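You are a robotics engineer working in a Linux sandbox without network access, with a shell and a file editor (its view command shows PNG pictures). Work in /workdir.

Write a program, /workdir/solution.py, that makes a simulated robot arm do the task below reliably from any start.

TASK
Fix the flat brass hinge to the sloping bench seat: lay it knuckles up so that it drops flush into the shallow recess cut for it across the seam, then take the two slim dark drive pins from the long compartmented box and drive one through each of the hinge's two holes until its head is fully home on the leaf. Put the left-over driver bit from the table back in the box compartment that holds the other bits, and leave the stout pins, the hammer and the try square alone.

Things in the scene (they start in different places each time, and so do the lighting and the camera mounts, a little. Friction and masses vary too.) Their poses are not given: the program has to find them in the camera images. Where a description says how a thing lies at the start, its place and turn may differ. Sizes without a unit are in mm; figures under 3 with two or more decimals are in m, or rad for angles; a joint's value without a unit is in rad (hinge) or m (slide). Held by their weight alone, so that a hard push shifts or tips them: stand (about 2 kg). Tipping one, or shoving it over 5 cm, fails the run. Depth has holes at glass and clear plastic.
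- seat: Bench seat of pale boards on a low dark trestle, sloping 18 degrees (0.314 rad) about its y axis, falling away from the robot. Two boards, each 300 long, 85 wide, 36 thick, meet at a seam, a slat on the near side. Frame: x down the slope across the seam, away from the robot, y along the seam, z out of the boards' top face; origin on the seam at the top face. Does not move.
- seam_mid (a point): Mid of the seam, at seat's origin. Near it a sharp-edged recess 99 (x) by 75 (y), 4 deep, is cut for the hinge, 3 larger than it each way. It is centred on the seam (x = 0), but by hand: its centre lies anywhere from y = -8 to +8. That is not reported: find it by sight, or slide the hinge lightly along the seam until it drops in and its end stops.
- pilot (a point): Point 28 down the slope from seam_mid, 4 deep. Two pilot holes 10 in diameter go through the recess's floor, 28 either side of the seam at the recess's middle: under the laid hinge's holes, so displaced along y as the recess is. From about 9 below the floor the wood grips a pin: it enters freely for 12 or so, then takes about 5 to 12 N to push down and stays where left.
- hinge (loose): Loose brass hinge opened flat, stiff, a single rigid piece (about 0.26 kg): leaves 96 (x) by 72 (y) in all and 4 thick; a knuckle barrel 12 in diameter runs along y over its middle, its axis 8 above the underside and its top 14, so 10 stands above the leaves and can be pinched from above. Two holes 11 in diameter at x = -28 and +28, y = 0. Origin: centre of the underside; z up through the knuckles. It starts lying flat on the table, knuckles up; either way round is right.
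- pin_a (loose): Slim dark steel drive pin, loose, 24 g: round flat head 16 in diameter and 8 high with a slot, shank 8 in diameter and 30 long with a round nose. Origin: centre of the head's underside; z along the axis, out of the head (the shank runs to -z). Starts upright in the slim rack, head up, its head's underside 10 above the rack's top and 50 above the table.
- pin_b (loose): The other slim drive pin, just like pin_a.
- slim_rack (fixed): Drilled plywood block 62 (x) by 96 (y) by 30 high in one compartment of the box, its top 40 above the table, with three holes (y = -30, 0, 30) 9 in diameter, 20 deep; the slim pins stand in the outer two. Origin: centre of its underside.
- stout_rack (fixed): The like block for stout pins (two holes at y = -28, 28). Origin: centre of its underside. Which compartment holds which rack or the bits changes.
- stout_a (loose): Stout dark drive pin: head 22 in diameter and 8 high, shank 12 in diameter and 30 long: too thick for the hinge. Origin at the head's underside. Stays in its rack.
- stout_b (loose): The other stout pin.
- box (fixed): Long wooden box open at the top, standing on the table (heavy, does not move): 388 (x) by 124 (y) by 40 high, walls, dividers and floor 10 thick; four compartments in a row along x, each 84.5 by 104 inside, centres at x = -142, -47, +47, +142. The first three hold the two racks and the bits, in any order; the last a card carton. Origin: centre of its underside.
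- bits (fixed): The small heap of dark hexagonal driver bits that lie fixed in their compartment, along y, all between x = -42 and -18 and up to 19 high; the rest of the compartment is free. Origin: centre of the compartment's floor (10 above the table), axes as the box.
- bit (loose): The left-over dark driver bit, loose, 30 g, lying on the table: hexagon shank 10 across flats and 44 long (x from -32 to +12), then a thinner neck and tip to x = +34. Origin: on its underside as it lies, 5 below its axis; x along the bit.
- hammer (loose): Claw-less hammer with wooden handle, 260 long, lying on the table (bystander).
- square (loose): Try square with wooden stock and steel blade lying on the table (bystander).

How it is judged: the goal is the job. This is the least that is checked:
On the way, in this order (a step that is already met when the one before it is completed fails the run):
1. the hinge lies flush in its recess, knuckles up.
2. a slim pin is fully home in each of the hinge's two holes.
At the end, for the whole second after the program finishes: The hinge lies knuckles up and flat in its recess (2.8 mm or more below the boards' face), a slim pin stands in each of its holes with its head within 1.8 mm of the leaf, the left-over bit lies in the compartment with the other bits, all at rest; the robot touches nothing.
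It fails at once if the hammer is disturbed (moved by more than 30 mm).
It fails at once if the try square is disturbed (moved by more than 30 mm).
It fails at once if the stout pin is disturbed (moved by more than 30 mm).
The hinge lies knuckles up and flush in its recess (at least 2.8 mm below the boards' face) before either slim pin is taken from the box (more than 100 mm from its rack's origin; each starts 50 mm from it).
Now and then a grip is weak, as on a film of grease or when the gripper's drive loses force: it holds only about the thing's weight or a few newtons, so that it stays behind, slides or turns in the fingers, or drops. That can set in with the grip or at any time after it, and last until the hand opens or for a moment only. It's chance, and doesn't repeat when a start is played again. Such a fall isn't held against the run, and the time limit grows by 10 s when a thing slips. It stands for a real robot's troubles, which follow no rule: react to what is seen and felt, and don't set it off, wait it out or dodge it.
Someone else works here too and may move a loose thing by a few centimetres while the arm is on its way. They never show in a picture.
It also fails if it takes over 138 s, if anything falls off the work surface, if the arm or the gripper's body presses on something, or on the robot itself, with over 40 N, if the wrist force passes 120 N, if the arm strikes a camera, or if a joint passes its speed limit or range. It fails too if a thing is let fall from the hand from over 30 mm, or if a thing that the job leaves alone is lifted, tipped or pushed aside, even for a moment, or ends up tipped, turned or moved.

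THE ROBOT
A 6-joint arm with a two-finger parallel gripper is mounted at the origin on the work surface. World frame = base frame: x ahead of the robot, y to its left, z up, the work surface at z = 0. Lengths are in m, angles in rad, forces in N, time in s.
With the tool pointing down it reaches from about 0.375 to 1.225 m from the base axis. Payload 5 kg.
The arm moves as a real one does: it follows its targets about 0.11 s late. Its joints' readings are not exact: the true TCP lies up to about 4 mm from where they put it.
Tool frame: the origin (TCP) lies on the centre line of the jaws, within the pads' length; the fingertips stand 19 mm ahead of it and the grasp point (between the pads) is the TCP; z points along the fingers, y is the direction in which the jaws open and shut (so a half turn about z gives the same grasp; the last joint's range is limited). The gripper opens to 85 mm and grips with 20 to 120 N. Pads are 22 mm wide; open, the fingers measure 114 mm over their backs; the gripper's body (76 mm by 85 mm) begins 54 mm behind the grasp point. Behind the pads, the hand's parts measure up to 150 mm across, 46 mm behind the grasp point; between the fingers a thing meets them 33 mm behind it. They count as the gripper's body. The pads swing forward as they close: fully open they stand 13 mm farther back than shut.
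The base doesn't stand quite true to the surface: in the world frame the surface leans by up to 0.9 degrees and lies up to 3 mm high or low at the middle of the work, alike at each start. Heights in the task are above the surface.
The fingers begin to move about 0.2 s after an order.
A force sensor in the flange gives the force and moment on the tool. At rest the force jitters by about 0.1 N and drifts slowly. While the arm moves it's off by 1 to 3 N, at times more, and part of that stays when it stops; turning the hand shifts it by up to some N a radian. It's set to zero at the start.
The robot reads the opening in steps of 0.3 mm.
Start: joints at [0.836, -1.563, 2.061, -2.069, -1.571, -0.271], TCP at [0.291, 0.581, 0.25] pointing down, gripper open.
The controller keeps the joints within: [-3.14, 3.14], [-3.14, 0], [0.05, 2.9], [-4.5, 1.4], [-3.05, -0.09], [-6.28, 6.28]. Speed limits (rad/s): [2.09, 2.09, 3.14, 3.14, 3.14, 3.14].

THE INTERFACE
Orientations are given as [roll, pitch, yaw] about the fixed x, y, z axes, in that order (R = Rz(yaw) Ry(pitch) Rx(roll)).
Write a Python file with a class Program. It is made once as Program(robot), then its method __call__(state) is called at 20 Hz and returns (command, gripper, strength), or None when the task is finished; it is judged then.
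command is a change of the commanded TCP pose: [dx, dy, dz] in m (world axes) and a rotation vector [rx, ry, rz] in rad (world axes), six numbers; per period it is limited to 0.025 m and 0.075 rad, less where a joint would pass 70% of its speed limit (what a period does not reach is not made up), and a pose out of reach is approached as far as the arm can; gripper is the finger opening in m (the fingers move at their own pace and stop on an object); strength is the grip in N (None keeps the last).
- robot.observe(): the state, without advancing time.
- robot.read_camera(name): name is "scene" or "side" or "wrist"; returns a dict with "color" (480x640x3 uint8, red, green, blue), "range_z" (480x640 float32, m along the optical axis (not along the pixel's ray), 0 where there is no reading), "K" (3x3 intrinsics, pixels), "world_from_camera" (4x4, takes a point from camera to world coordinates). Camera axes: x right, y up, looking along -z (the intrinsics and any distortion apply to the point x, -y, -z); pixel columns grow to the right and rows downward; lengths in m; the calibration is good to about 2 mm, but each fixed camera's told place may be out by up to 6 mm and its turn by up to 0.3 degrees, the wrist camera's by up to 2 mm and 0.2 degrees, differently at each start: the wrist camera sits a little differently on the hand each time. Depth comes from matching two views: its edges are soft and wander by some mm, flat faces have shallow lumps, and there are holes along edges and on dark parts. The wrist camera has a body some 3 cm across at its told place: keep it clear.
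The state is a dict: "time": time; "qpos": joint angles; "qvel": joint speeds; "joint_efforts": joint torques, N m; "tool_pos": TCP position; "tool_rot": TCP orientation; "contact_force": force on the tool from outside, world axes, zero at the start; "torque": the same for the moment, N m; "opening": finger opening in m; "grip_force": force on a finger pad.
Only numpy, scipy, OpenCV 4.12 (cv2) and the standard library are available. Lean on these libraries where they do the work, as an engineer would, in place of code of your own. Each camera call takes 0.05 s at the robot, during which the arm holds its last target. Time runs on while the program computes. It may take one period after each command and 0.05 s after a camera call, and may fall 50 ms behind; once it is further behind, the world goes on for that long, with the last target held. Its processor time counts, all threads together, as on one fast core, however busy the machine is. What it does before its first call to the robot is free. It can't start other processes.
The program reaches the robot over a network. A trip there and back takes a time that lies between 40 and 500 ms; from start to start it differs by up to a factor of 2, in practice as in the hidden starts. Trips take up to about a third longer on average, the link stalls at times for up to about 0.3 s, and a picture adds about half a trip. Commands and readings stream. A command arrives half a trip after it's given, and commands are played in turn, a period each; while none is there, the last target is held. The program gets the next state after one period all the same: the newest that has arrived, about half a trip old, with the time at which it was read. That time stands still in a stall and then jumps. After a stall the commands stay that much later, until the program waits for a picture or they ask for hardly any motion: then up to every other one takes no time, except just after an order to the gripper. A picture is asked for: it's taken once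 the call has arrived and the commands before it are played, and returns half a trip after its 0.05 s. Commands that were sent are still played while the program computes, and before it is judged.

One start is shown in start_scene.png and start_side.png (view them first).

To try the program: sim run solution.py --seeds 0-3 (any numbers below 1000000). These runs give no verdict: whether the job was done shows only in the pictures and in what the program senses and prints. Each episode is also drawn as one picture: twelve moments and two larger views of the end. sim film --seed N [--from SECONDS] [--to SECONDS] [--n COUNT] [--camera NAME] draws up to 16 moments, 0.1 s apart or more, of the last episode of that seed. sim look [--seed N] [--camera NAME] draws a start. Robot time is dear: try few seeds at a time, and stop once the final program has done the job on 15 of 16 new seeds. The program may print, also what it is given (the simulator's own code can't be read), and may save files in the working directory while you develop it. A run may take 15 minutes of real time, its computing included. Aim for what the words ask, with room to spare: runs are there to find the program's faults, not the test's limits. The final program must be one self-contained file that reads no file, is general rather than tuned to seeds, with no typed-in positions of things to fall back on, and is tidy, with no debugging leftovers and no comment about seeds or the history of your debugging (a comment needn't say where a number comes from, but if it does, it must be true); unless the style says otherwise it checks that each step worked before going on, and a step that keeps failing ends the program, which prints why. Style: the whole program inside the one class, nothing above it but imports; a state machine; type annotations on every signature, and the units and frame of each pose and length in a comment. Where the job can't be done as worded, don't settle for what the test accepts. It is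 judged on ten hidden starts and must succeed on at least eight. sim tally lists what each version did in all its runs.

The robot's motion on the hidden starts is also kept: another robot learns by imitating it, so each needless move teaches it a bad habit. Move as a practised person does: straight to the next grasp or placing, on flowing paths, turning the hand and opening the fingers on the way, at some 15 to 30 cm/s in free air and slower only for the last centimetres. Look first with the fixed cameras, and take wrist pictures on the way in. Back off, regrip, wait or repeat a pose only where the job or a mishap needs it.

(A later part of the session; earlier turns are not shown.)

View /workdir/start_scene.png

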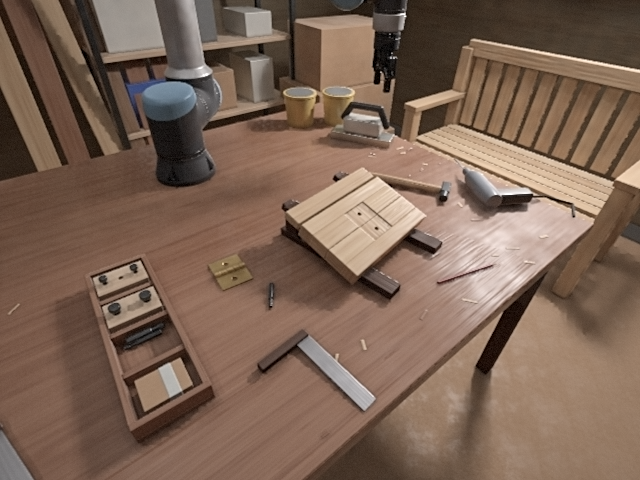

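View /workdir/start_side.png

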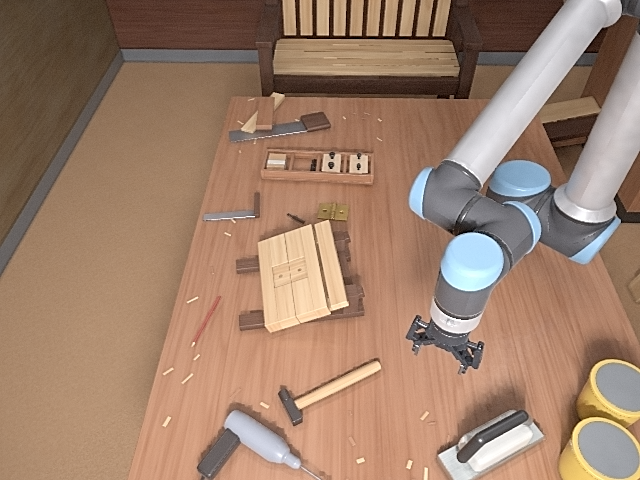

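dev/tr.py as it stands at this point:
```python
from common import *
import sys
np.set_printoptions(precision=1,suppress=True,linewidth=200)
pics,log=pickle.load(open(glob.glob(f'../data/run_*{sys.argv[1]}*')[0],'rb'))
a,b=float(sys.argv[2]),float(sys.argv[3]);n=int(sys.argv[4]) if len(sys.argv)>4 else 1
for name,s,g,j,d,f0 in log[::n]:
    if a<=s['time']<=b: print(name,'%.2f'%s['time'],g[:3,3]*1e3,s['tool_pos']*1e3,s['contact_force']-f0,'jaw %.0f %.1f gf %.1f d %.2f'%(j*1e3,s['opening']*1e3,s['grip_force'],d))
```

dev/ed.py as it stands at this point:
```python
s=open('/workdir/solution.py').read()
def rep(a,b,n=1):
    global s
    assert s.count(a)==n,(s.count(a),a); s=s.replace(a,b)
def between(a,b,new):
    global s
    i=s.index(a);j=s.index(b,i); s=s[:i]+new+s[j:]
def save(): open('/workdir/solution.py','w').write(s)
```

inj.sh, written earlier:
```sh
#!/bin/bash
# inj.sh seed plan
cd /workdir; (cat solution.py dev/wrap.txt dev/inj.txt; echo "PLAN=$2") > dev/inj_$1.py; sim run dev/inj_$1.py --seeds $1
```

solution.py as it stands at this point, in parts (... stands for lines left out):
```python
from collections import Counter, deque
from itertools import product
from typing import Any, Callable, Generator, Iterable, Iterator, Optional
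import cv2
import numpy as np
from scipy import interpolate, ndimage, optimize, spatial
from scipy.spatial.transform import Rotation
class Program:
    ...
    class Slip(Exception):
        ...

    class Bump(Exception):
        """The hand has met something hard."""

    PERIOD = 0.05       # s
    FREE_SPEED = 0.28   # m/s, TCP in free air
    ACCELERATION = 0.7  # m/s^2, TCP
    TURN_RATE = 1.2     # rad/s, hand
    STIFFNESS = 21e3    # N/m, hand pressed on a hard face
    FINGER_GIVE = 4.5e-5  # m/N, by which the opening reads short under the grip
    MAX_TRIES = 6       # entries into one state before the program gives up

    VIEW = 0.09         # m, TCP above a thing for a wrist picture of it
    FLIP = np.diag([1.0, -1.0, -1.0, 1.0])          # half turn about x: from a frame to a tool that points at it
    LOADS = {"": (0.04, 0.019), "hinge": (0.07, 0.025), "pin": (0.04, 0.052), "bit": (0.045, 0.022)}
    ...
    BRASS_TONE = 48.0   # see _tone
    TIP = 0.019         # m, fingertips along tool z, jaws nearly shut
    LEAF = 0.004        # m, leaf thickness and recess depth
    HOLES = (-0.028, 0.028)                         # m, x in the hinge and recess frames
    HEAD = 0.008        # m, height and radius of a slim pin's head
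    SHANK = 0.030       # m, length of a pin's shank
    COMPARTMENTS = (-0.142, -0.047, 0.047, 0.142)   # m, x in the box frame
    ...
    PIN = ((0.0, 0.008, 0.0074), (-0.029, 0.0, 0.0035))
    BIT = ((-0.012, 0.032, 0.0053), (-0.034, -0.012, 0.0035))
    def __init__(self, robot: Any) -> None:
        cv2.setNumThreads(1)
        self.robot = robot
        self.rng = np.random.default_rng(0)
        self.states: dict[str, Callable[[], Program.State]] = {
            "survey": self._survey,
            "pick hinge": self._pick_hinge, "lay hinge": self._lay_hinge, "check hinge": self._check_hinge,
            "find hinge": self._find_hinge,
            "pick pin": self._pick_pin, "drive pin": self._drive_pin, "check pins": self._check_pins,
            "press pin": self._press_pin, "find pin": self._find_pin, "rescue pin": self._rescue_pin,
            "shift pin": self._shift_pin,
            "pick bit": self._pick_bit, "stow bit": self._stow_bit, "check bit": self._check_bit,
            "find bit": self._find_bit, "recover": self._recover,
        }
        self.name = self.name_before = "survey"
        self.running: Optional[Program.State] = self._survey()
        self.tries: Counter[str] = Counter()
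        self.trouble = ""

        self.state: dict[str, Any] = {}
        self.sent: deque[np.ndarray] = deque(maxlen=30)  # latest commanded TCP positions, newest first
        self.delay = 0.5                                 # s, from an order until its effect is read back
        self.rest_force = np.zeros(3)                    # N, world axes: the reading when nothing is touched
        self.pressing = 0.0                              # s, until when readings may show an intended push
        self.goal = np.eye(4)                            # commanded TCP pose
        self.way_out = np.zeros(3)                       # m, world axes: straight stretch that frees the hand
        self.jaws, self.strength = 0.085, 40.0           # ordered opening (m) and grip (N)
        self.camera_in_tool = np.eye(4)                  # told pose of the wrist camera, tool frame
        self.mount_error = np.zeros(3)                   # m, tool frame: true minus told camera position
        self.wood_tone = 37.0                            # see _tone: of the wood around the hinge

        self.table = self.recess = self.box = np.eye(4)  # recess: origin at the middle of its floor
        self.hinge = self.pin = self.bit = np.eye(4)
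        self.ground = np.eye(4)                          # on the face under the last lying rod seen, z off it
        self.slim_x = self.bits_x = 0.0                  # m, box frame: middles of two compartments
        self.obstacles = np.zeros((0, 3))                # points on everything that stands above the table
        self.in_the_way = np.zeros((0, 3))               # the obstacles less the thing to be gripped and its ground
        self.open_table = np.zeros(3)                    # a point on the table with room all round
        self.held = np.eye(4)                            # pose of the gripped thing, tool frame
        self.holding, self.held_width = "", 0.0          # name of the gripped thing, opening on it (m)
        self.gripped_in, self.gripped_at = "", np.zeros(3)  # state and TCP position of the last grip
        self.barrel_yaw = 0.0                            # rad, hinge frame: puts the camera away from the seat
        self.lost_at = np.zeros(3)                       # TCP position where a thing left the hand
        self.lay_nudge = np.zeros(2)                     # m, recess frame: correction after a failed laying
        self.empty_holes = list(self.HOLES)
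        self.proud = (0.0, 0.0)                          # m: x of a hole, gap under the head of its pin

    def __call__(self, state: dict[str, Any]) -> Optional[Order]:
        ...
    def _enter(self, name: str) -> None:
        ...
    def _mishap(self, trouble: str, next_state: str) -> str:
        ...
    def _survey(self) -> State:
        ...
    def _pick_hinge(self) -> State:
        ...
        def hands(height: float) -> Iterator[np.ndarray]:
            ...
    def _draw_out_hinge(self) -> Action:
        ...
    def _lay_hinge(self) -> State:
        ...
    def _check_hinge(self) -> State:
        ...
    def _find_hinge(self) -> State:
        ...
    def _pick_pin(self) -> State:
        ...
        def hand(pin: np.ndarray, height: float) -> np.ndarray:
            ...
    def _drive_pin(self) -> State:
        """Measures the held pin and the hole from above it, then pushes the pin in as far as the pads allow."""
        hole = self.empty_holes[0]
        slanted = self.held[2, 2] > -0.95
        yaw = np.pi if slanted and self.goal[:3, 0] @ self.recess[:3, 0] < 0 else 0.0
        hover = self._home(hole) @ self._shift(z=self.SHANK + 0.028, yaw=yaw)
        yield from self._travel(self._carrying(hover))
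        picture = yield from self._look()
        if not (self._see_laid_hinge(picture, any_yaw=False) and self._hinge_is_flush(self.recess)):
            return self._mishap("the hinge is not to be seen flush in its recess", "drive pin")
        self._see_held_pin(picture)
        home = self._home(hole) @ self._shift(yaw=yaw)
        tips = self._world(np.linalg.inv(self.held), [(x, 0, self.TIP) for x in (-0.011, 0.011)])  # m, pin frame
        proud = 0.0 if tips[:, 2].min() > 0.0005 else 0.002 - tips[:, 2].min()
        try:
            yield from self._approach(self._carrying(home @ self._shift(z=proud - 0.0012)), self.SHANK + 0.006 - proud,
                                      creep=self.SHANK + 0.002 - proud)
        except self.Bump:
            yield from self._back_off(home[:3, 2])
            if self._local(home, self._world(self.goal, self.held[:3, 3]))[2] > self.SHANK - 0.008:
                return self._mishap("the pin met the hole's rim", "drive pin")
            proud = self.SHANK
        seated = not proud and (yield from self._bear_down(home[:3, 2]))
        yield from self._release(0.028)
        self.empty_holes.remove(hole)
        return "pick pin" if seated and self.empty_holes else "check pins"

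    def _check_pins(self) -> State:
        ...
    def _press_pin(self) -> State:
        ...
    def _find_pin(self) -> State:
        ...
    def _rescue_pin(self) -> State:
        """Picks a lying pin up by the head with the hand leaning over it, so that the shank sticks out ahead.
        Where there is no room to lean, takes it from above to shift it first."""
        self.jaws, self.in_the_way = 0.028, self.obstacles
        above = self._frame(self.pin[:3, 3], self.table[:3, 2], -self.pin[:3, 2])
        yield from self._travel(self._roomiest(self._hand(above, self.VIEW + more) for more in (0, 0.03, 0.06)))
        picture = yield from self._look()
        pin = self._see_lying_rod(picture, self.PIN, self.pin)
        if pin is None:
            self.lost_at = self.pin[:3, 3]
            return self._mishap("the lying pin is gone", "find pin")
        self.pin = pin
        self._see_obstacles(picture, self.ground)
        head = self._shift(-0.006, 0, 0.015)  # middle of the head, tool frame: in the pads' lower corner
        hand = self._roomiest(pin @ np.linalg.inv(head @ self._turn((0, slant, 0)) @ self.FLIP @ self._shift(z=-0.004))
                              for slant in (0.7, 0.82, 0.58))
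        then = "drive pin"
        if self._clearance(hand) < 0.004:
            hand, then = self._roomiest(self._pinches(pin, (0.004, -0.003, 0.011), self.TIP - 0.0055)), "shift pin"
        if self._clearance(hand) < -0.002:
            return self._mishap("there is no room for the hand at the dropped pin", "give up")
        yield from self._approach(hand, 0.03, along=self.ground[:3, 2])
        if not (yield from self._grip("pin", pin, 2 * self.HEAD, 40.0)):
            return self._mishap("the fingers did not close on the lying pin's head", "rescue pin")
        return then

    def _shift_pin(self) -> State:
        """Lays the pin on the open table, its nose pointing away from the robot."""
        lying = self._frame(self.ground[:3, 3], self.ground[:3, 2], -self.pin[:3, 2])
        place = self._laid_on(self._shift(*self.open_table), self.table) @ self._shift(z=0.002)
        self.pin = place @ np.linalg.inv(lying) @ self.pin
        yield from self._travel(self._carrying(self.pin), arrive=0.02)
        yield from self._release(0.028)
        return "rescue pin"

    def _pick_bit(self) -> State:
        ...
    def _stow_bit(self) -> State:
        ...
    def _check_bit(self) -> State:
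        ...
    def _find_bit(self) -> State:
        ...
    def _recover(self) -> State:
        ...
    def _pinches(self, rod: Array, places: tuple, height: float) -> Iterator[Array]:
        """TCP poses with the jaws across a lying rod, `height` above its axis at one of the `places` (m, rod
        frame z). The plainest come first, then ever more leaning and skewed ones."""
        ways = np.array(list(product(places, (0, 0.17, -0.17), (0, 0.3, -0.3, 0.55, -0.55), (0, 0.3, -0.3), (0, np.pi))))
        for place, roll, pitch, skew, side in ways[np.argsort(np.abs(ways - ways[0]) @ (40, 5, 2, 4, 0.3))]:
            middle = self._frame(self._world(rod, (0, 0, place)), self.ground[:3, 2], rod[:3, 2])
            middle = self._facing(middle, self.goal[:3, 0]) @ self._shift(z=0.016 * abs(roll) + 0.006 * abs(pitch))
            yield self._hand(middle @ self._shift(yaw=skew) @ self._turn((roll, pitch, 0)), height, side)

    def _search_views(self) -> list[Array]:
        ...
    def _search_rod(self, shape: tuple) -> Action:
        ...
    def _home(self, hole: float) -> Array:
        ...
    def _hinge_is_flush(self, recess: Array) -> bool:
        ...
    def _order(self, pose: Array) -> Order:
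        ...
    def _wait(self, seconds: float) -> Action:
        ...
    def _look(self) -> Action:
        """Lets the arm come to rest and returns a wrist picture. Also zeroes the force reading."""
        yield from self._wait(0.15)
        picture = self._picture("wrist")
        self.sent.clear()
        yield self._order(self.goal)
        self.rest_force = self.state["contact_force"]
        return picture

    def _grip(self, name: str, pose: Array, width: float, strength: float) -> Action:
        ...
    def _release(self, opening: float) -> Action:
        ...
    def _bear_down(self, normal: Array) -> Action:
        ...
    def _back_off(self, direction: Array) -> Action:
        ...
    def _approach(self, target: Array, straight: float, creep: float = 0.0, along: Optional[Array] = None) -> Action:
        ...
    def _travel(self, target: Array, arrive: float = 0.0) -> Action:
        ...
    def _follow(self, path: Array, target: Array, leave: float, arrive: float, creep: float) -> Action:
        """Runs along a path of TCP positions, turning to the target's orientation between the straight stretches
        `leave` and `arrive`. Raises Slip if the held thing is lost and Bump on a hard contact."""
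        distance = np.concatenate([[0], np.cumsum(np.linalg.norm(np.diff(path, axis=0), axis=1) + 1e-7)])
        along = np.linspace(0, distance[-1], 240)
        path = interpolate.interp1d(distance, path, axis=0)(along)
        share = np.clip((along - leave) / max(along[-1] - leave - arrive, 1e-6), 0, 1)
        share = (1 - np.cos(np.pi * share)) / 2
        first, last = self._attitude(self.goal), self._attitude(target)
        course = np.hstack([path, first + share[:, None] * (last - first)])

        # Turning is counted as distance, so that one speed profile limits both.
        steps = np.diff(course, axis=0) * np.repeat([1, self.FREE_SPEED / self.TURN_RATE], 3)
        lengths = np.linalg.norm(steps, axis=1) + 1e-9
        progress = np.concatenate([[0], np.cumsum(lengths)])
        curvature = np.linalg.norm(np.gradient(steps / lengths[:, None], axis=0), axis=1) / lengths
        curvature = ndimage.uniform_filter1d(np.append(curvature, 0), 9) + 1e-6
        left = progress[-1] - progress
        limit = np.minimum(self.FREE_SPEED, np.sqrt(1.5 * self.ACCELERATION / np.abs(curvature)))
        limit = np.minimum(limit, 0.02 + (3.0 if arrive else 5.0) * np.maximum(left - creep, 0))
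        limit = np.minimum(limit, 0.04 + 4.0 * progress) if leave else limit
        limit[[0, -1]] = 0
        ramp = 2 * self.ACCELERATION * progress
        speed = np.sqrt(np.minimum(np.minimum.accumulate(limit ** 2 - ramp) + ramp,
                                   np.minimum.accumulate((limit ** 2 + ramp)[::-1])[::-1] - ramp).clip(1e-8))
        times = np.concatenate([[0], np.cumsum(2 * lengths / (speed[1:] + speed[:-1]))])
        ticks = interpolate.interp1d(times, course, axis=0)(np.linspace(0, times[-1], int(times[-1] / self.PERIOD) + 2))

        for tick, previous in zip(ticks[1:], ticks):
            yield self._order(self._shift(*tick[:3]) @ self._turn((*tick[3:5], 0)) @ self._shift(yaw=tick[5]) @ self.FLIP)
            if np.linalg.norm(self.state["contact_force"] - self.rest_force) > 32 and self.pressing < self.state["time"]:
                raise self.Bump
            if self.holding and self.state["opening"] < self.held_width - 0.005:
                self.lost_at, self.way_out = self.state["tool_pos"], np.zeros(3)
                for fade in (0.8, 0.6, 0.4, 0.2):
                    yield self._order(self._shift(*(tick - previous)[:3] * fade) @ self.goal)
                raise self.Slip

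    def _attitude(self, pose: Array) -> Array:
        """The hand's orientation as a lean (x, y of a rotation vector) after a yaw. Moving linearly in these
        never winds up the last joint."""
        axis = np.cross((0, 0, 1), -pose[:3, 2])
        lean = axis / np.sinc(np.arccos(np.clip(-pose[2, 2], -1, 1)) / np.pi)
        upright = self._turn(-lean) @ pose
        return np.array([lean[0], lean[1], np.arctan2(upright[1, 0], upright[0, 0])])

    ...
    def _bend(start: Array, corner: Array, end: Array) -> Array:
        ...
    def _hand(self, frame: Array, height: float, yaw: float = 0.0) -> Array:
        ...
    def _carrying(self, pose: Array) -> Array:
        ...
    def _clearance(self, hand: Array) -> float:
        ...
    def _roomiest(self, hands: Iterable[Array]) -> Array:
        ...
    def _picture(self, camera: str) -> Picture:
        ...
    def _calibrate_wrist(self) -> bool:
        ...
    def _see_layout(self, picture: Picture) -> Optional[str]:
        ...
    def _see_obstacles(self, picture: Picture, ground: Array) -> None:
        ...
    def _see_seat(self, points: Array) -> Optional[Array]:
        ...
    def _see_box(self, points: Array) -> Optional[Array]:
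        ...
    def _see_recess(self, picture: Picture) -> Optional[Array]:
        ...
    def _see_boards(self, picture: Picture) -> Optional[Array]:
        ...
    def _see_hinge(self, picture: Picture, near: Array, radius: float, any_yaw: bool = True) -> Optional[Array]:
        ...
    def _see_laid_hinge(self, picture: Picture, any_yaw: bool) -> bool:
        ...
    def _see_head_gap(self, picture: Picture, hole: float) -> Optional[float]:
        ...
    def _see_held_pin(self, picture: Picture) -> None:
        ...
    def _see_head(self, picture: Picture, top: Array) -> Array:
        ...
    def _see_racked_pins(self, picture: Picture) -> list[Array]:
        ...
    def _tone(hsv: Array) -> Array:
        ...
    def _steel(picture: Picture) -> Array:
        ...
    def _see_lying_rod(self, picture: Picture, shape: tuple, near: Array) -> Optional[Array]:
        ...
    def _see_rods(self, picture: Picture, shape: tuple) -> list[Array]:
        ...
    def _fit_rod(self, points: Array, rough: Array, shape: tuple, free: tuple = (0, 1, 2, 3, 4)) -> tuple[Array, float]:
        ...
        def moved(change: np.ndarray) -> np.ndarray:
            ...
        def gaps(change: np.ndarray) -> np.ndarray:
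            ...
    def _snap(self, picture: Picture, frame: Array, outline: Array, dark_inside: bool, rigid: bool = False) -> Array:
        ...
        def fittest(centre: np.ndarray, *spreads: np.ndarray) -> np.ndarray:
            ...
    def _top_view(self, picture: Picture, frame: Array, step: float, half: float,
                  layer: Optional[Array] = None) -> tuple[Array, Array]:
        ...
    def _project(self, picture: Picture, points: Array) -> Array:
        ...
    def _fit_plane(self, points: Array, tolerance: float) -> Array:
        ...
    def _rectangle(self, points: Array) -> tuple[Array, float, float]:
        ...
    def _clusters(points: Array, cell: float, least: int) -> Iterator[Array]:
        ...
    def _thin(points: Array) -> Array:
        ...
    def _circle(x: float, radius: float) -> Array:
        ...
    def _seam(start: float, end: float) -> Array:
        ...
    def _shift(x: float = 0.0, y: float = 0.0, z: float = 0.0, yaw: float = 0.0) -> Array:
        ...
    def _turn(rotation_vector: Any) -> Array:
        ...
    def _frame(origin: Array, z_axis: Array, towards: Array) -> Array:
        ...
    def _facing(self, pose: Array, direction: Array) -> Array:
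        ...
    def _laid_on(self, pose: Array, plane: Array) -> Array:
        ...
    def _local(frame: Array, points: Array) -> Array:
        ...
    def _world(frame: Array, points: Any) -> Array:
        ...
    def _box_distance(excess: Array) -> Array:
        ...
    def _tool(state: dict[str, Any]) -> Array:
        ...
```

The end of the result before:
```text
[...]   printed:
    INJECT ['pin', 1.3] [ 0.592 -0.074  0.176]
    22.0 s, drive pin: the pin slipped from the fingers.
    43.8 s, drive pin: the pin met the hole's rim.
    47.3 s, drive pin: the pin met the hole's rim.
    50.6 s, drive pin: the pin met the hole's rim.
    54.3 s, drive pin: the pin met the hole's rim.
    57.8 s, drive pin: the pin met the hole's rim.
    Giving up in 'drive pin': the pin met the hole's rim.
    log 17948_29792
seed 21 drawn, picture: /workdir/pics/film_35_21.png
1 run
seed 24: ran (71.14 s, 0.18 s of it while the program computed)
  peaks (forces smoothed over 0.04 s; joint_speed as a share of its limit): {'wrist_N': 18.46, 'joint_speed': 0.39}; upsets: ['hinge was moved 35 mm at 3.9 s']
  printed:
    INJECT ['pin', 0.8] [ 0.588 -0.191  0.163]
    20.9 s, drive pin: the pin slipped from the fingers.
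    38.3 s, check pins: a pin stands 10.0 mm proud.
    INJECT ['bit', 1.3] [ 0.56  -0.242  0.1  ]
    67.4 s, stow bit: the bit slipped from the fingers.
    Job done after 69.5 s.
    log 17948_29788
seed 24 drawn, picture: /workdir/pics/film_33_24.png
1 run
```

```bash
cd /workdir/dev; python3 rp.py 29787,29792,29788 "find hinge,drive pin"; python3 tr.py 29792 37 44.5 4 | cut -c1-140; cd ..; sim film --seed 22 --from 27 --to 33 --n 8 --camera side
```

View /workdir/pics/h.png

View /workdir/pics/film_36_22.png

View /workdir/pics/film_35_21.png

```text
3 10.4 find hinge 
4 12.1 find hinge 
5 14.4 find hinge 
6 17.7 find hinge 
9 41.3 drive pin True in recess [ 1.25 -0.19 -0.1   0.03  0.06  0.05] 1.000 dz [ 0.29  0.01  1.37 -0.31 -0.07] pin None [-3.51  0.    4.08  0.   -5.56  0.  ]
10 44.9 drive pin True in recess [ 0.5  -0.01 -0.07 -0.02  0.08  0.13] 1.000 dz [-11.53  -0.01  -3.52  -0.09  -0.03] pin None [-0.08  0.    0.   -0.   -0.01  0.  ]
11 48.4 drive pin True in recess [ 1.3  -1.24 -0.13  0.01  0.04  0.33] 1.000 dz [-11.39  -0.    -3.78  -0.05   0.02] pin None [-0.2   0.   -0.29 -0.   -0.3   0.  ]
12 51.9 drive pin True in recess [ 0.5  -2.   -0.11 -0.01  0.06  0.45] 1.000 dz [-11.48  -0.33  -3.81  -0.06  -0.01] pin None [-0.32  0.   -0.    0.   -0.64 -0.  ]
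13 55.4 drive pin True in recess [ 0.79 -1.19 -0.09  0.04  0.08  0.62] 1.000 dz [-11.49  -0.    -3.75  -0.05   0.01] pin None [-0.12  0.    0.07  0.   -0.18 -0.  ]
8 31.3 drive pin True in recess [ 0.06  1.23 -0.09 -0.01 -0.16  0.28] 1.000 dz [ 0.5   0.   -1.94  0.02  0.08] pin None [ 0.09 -0.   -1.17 -0.   -0.16 -0.  ]
12 53.2 drive pin True in recess [ 1.41  1.13 -0.11 -0.03 -0.04  0.02] 1.000 dz [-0.   -0.    0.22  0.01 -0.01] pin None [ 0.51 -0.   -0.13  0.    0.13 -0.  ]
rescue pin 37.10 [459.3 -65.3  27.9] [465.  -66.   59.1] [ 4.  -1.3  5. ] jaw 28 28.0 gf 0.0 d 1.45
rescue pin 37.26 [459.2 -65.3  24.6] [467.4 -66.2  47.9] [ 0.7 -0.1  2. ] jaw 0 28.0 gf 0.0 d 1.45
rescue pin 37.48 [459.2 -65.3  24.6] [466.8 -65.8  34.3] [ 1.6 -0.8  1.8] jaw 0 28.0 gf 0.0 d 1.45
rescue pin 37.69 [459.2 -65.3  24.6] [466.7 -65.8  27.2] [ 1.8 -0.1  2.4] jaw 0 28.0 gf 0.0 d 1.45
rescue pin 37.92 [459.2 -65.3  24.6] [466.7 -65.8  25.8] [ 1.8 -1.1  3. ] jaw 0 19.6 gf 0.0 d 1.45
rescue pin 38.12 [459.2 -65.3  24.6] [466.7 -65.8  25.9] [ 0.8 -0.8  5.9] jaw 0 11.4 gf 39.0 d 1.45
drive pin 38.33 [459.3 -65.2  33.8] [466.7 -65.9  25.9] [ 1.2 -0.4  5.8] jaw 0 11.4 gf 39.0 d 1.45
drive pin 38.51 [459.5 -64.9  57.3] [466.7 -65.9  25.9] [ 0.7 -0.7  5. ] jaw 0 11.4 gf 38.9 d 1.45
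drive pin 38.72 [459.9 -64.3 102.6] [466.8 -65.8  31.8] [ 1.1 -1.   1.1] jaw 0 11.4 gf 39.2 d 1.45
drive pin 38.92 [465.5 -54.9 145.4] [467.8 -66.3  52.5] [ 0.4 -1.5  0.1] jaw 0 11.4 gf 39.2 d 0.45
drive pin 39.12 [478.8 -32.1 171.8] [468.  -65.7  86.1] [0.7 0.2 0.6] jaw 0 11.4 gf 39.2 d 0.45
drive pin 39.31 [494.1  -5.9 186.3] [471.8 -61.3 119.6] [ 0.4 -1.3  0.8] jaw 0 11.4 gf 39.2 d 0.50
drive pin 39.50 [509.6  20.5 194.5] [482.  -44.6 149.8] [ 2.  -1.2  2.1] jaw 0 11.4 gf 39.3 d 0.50
drive pin 39.69 [525.   47.  199.3] [492.4 -24.7 164.5] [-0.2 -2.3  0.4] jaw 0 11.4 gf 39.3 d 0.55
drive pin 39.89 [540.9  74.1 202.7] [507.8   1.4 176.8] [-1.3 -0.6  0. ] jaw 0 11.4 gf 39.3 d 0.55
drive pin 40.12 [557.7 102.9 205.3] [525.1  31.2 184.5] [-2.  -1.5  0.4] jaw 0 11.4 gf 39.3 d 0.50
drive pin 40.33 [576.4 135.  203.9] [541.1  58.8 188.5] [-0.7 -2.  -0.4] jaw 0 11.4 gf 39.3 d 0.50
drive pin 40.52 [597.  170.4 190.4] [556.1  84.8 191.6] [-1.6 -0.7 -1.7] jaw 0 11.4 gf 39.3 d 0.50
drive pin 40.69 [606.8 187.5 163.8] [570.6 109.5 192.9] [-2.1 -1.  -0.1] jaw 0 11.4 gf 39.3 d 0.55
drive pin 40.92 [607.8 189.5 149.7] [593.5 148.7 187.4] [-3.5 -0.4 -0.3] jaw 0 11.4 gf 39.4 d 0.50
drive pin 41.12 [607.9 189.6 145.2] [610.  177.3 166.8] [-3.2  1.1  0.6] jaw 0 11.4 gf 39.4 d 0.45
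drive pin 41.33 [607.9 189.6 145.2] [615.  186.8 144.1] [-3.3 -0.3  0.5] jaw 0 11.4 gf 39.4 d 0.45
drive pin 42.09 [607.  189.5 134.5] [615.6 187.9 132.8] [0.3 0.2 0.2] jaw 0 11.4 gf 39.4 d 0.45
drive pin 42.27 [605.1 189.3 124.6] [615.6 187.9 132.8] [0.1 0.2 0.2] jaw 0 11.4 gf 39.4 d 0.45
drive pin 42.51 [603.  189.1 117.4] [615.5 187.9 129.1] [-0.2  0.9  0.6] jaw 0 11.4 gf 39.4 d 0.45
drive pin 42.70 [601.5 188.9 112.9] [613.9 187.7 117.5] [ 0.8 -0.3 -0.1] jaw 0 11.4 gf 39.4 d 0.45
drive pin 42.87 [600.2 188.8 109.2] [612.2 187.5 110.1] [0.5 0.2 0.1] jaw 0 11.4 gf 39.4 d 0.45
drive pin 43.02 [611.5 187.6 109.8] [611.8 187.4 106.6] [18.3  3.7 42.4] jaw 0 11.2 gf 38.6 d 0.45
drive pin 43.29 [612.4 187.5 110. ] [609.6 187.1 100.1] [ 7.9  0.4 13.5] jaw 0 10.6 gf 38.5 d 0.45
drive pin 43.51 [612.4 187.5 110. ] [611.4 186.8  97.3] [-0.7  1.6  4.9] jaw 0 10.6 gf 39.6 d 0.40
drive pin 43.70 [612.4 187.5 110. ] [619.5 185.8  97.8] [-4.9  0.1  3.1] jaw 0 10.6 gf 38.8 d 0.40
drive pin 43.89 [615.2 187.8 118.5] [619.8 185.8  97.8] [-5.1 -0.1  3. ] jaw 0 10.6 gf 38.9 d 0.40
drive pin 44.10 [621.9 188.6 139. ] [619.8 185.8  97.8] [-4.9 -0.2  2.8] jaw 0 10.6 gf 38.9 d 0.40
drive pin 44.31 [622.9 189.4 152.7] [620.6 185.9 100.6] [-4.5 -0.4  1.5] jaw 0 10.6 gf 39.5 d 0.40
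picture: /workdir/pics/part_0_22.png
```

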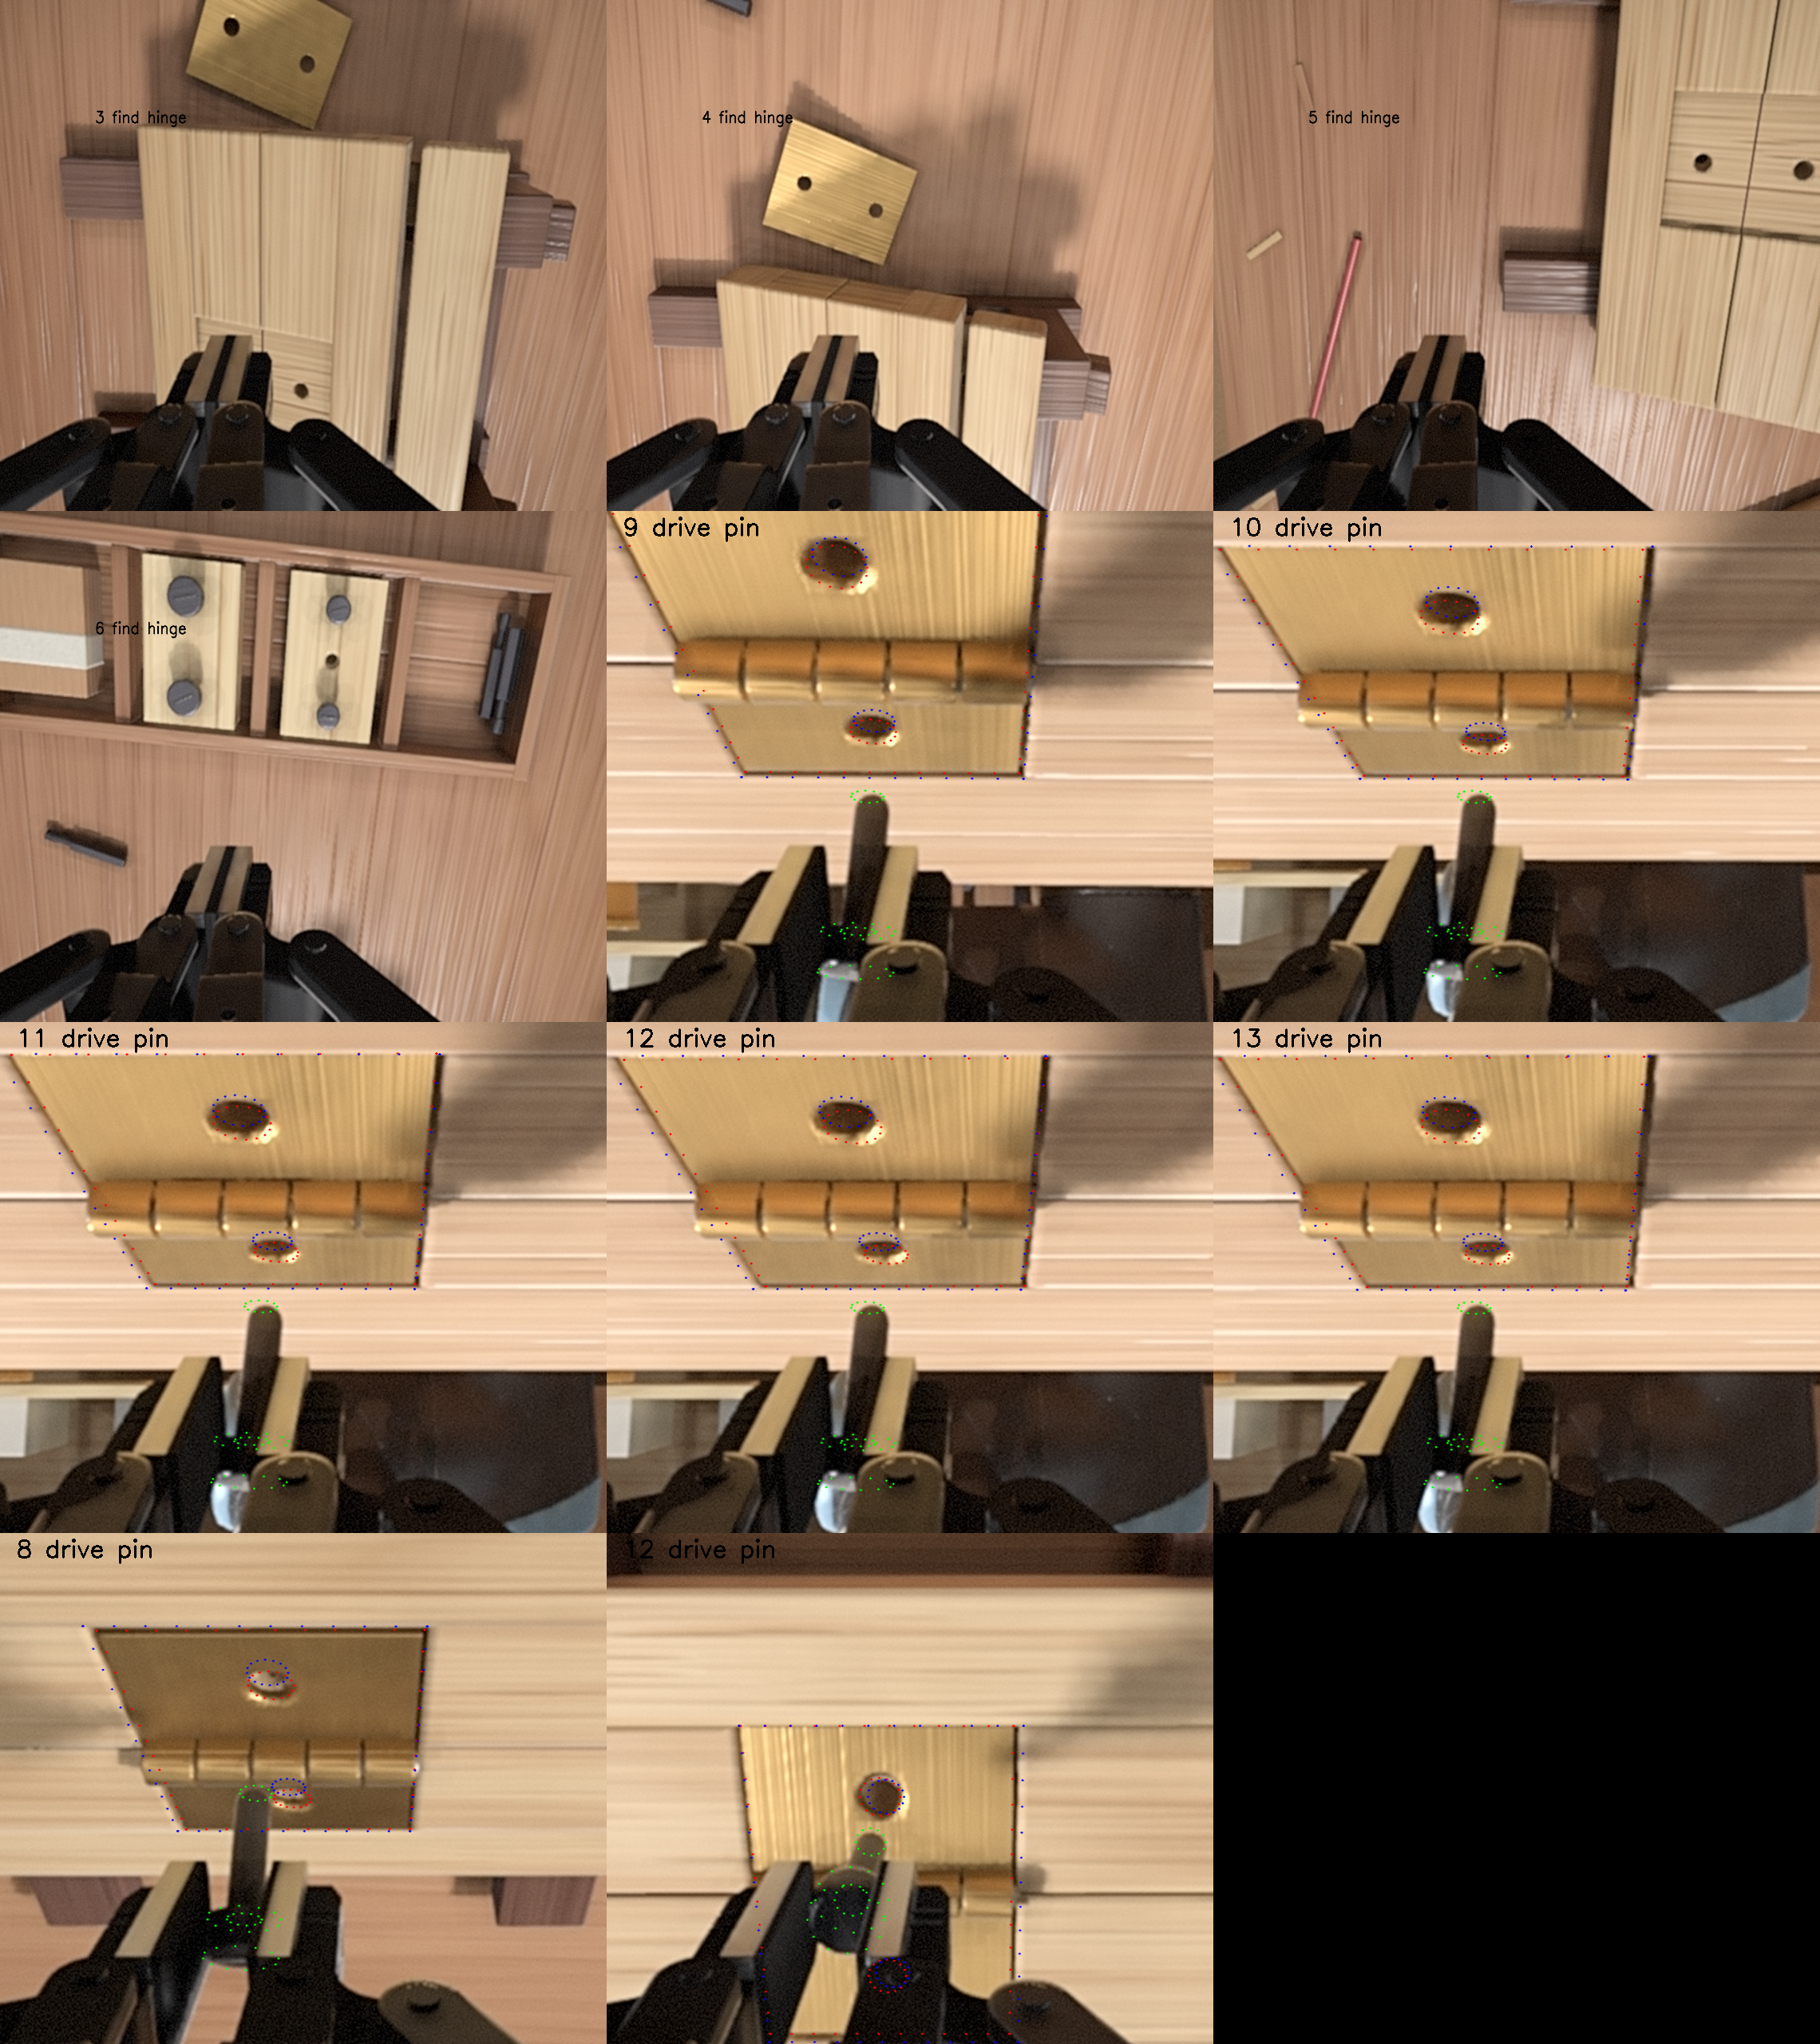

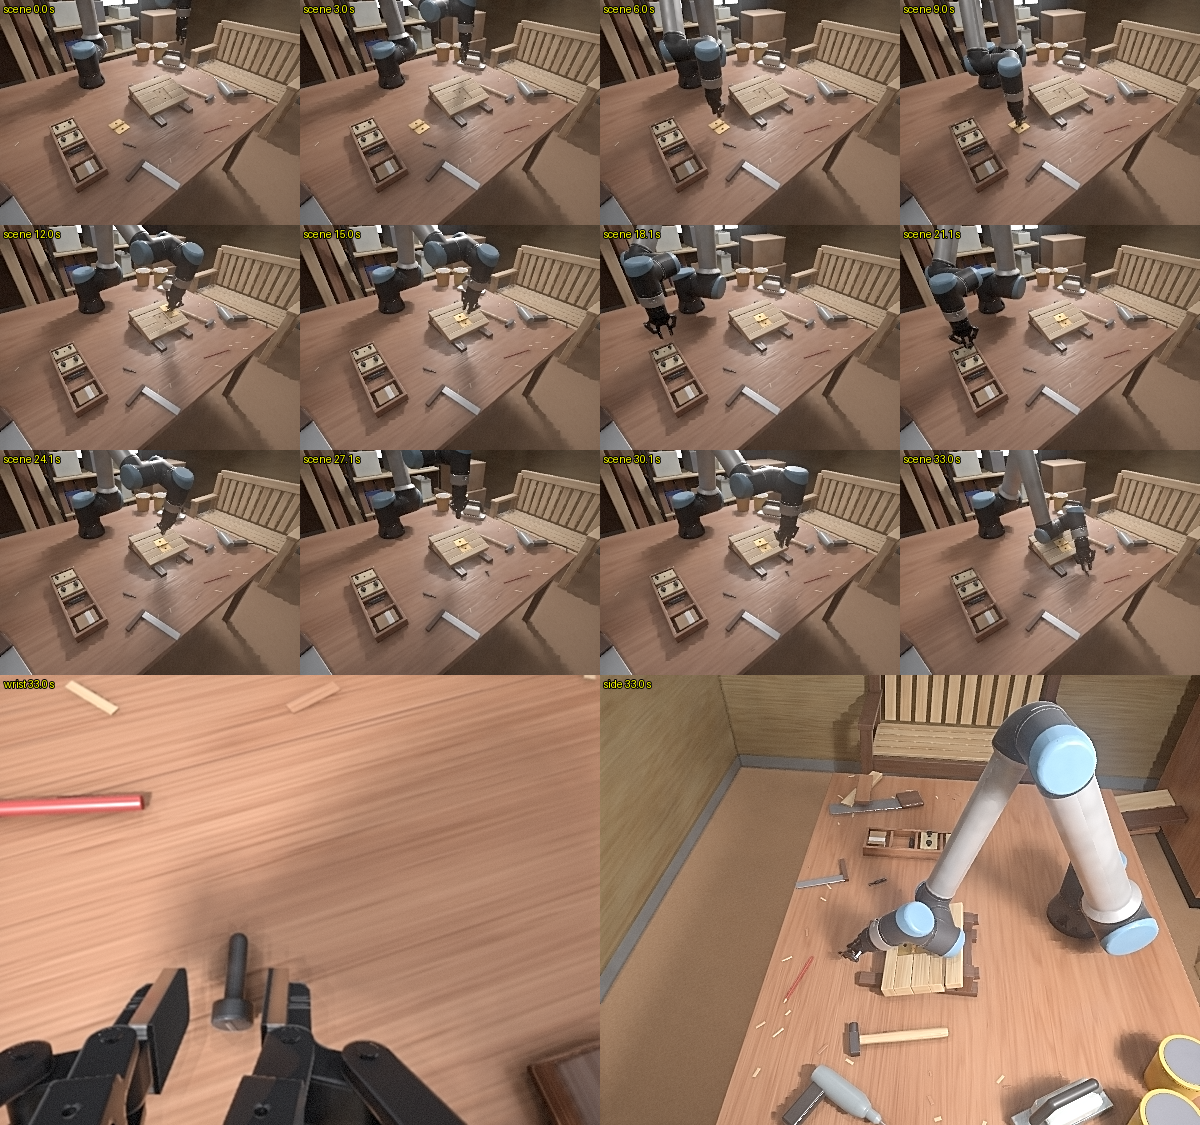

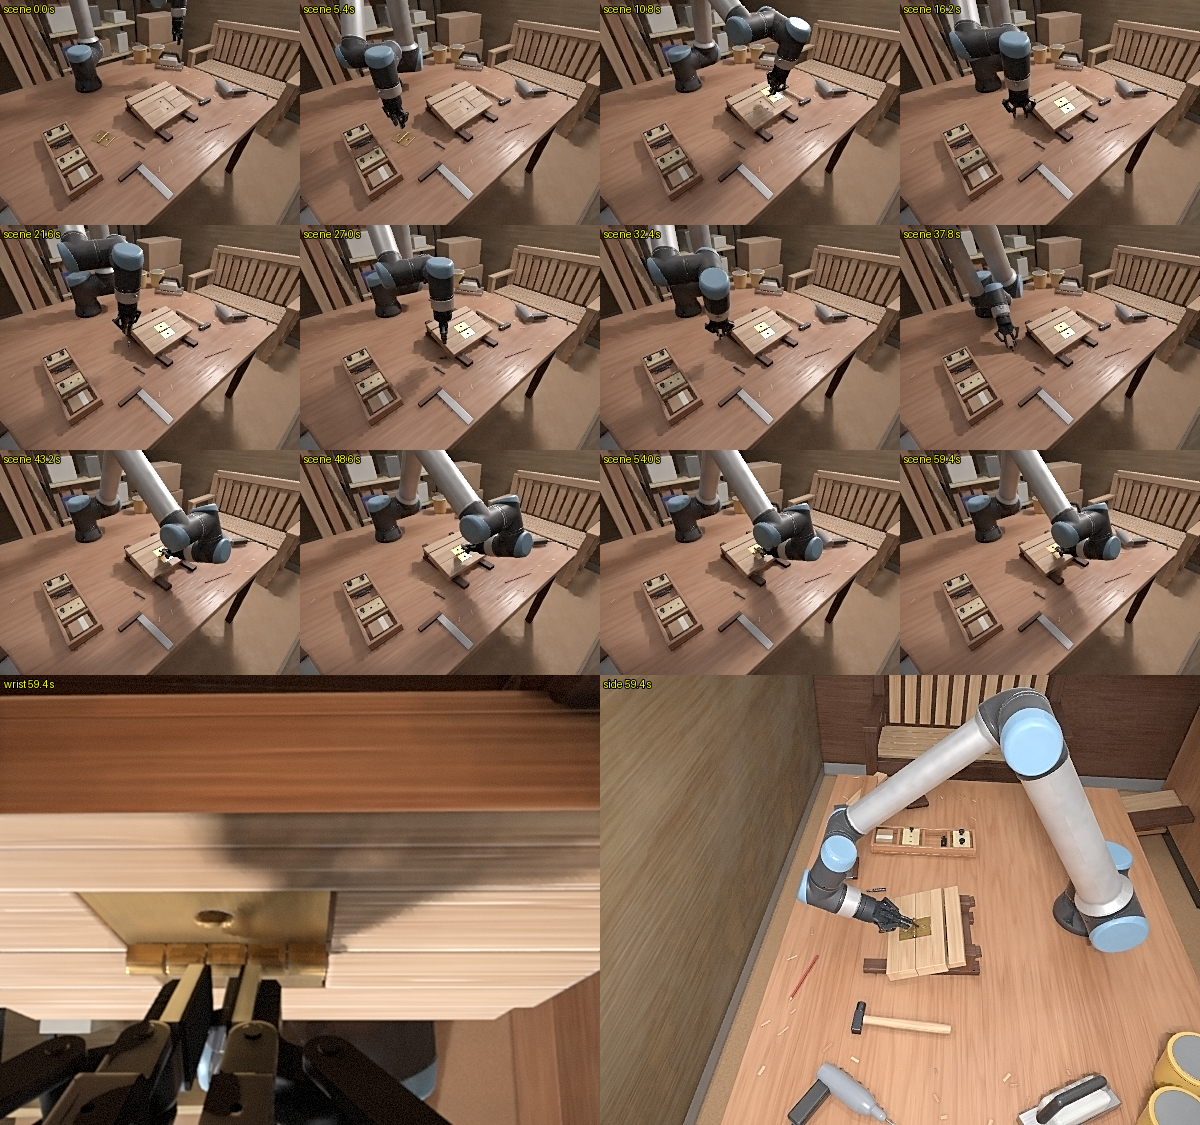

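```bash
cd /workdir/dev; python3 - <<'E'
from ed import *
rep('''        slanted = self.held[2, 2] > -0.95
        yaw = np.pi if slanted and self.goal[:3, 0] @ self.recess[:3, 0] < 0 else 0.0
''','''        yaw = np.pi if self.held[0, 2] < -0.3 else 0.0  # a slanted pin goes in with the hand leaning up the slope
''')
rep('''        if self._clearance(hand) < 0.004:
''','''        outward = hand[:2, 2] @ hand[:2, 3] / np.linalg.norm(hand[:2, 3])  # pointing outwards lowers the arm's wrist
        if outward > 0.2 or self._clearance(hand) < 0.004:
''')
rep("its nose pointing away from the robot","its nose pointing towards the robot")
rep("self._shift(*self.open_table), self.table) @ self._shift(z=0.002)","self._shift(*self.open_table), self.table) @ self._shift(z=0.002, yaw=np.pi)")
rep("0.55, -0.55","0.45, -0.45")
rep('''        first, last = self._attitude(self.goal), self._attitude(target)
''','''        first, last = self._attitude(self.goal), self._attitude(target)
        first[2] += 2 * np.pi * round((self.yaw - first[2]) / (2 * np.pi))
        last[2] = min((yaw for yaw in last[2] + 2 * np.pi * np.arange(-1, 2) if abs(yaw) < 4.5),
                      key=lambda yaw: abs(yaw - first[2]))  # the shorter way round, within the last joint's range
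''')
rep('''        for tick, previous in zip(ticks[1:], ticks):
''','''        for tick, previous in zip(ticks[1:], ticks):
            self.yaw = tick[5]
''')
rep('''        self.way_out = np.zeros(3)  ''','''        self.yaw = 0.0                                   # rad, commanded yaw of the hand, not wrapped
        self.way_out = np.zeros(3)  ''')
rep('''after a yaw. Moving linearly in these
        never winds up the last joint."""''','''after a yaw, all in rad."""''')
rep("np.repeat([1, self.FREE_SPEED / self.TURN_RATE], 3)","(self.FREE_SPEED / np.array([self.FREE_SPEED] * 3 + [self.LEAN_RATE] * 2 + [self.TURN_RATE]))")
rep("    TURN_RATE = 1.2     # rad/s, hand\n","    TURN_RATE = 1.2     # rad/s, hand about its own axis\n    LEAN_RATE = 0.55    # rad/s, hand about a level axis\n")
rep('''        """Lets the arm come to rest and returns a wrist picture. Also zeroes the force reading."""''','''        """Lets the arm come to rest and returns a wrist picture. Also zeroes the force reading, and adopts the
        arm's pose if the controller has cut an order short."""''')
rep('''        self.rest_force = self.state["contact_force"]
''','''        while np.linalg.norm(self.state["tool_pos"] - self.goal[:3, 3]) > 0.0012:
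            yield from self._wait(0.2)
            if np.abs(self.state["qvel"]).max() < 0.005:
                self.goal = self._tool(self.state)
        self.rest_force = self.state["contact_force"]
''')
save()
E
mv ../data/run_* ../data/old
(./inj.sh 21 "[('pin',1.3)]" & ./inj.sh 22 "[('pin',2.3)]" & ./inj.sh 25 "[('hinge',1.5),('bit',0.7)]" & ./inj.sh 26 "[('pin',0.55),('bit',0.5)]"; wait) 2>&1
```

```text
seed 26: ran (66.13 s)
  peaks (forces smoothed over 0.04 s; joint_speed as a share of its limit): {'wrist_N': 18.18, 'joint_speed': 0.37}
  printed:
    INJECT ['pin', 0.55] [ 0.562 -0.277  0.14 ]
    20.4 s, drive pin: the pin slipped from the fingers.
    INJECT ['bit', 0.5] [ 0.657 -0.12   0.071]
    53.3 s, stow bit: the bit slipped from the fingers.
    Job done after 64.5 s.
    log 18136_1661
seed 26 drawn, picture: /workdir/pics/film_40_26.png
1 run
seed 25: ran (73.46 s, 0.05 s of it while the program computed)
  peaks (forces smoothed over 0.04 s; joint_speed as a share of its limit): {'wrist_N': 18.45, 'joint_speed': 0.37}
  printed:
    INJECT ['hinge', 1.5] [0.597 0.077 0.157]
    12.2 s, lay hinge: the hinge slipped from the fingers.
    INJECT ['bit', 0.7] [ 0.573 -0.095  0.082]
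    60.5 s, stow bit: the bit slipped from the fingers.
    Job done after 71.7 s.
    log 18136_1656
seed 25 drawn, picture: /workdir/pics/film_37_25.png
1 run
seed 21: ran (80.88 s)
  peaks (forces smoothed over 0.04 s; joint_speed as a share of its limit): {'wrist_N': 17.07, 'joint_speed': 0.39}
  printed:
    INJECT ['pin', 1.3] [ 0.592 -0.085  0.175]
    22.0 s, drive pin: the pin slipped from the fingers.
    50.3 s, check pins: a pin stands 8.9 mm proud.
    Job done after 79.2 s.
    log 18136_1657
seed 21 drawn, picture: /workdir/pics/film_38_21.png
1 run
seed 22: ran (88.54 s)
  peaks (forces smoothed over 0.04 s; joint_speed as a share of its limit): {'wrist_N': 18.66, 'joint_speed': 0.4}
  printed:
    INJECT ['pin', 2.3] [0.511 0.191 0.177]
    24.9 s, drive pin: the pin slipped from the fingers.
    37.0 s, drive pin: the pin slipped from the fingers.
    54.0 s, check pins: a pin stands 10.7 mm proud.
    Job done after 86.7 s.
    log 18136_1654
seed 22 drawn, picture: /workdir/pics/film_39_22.png
1 run
```

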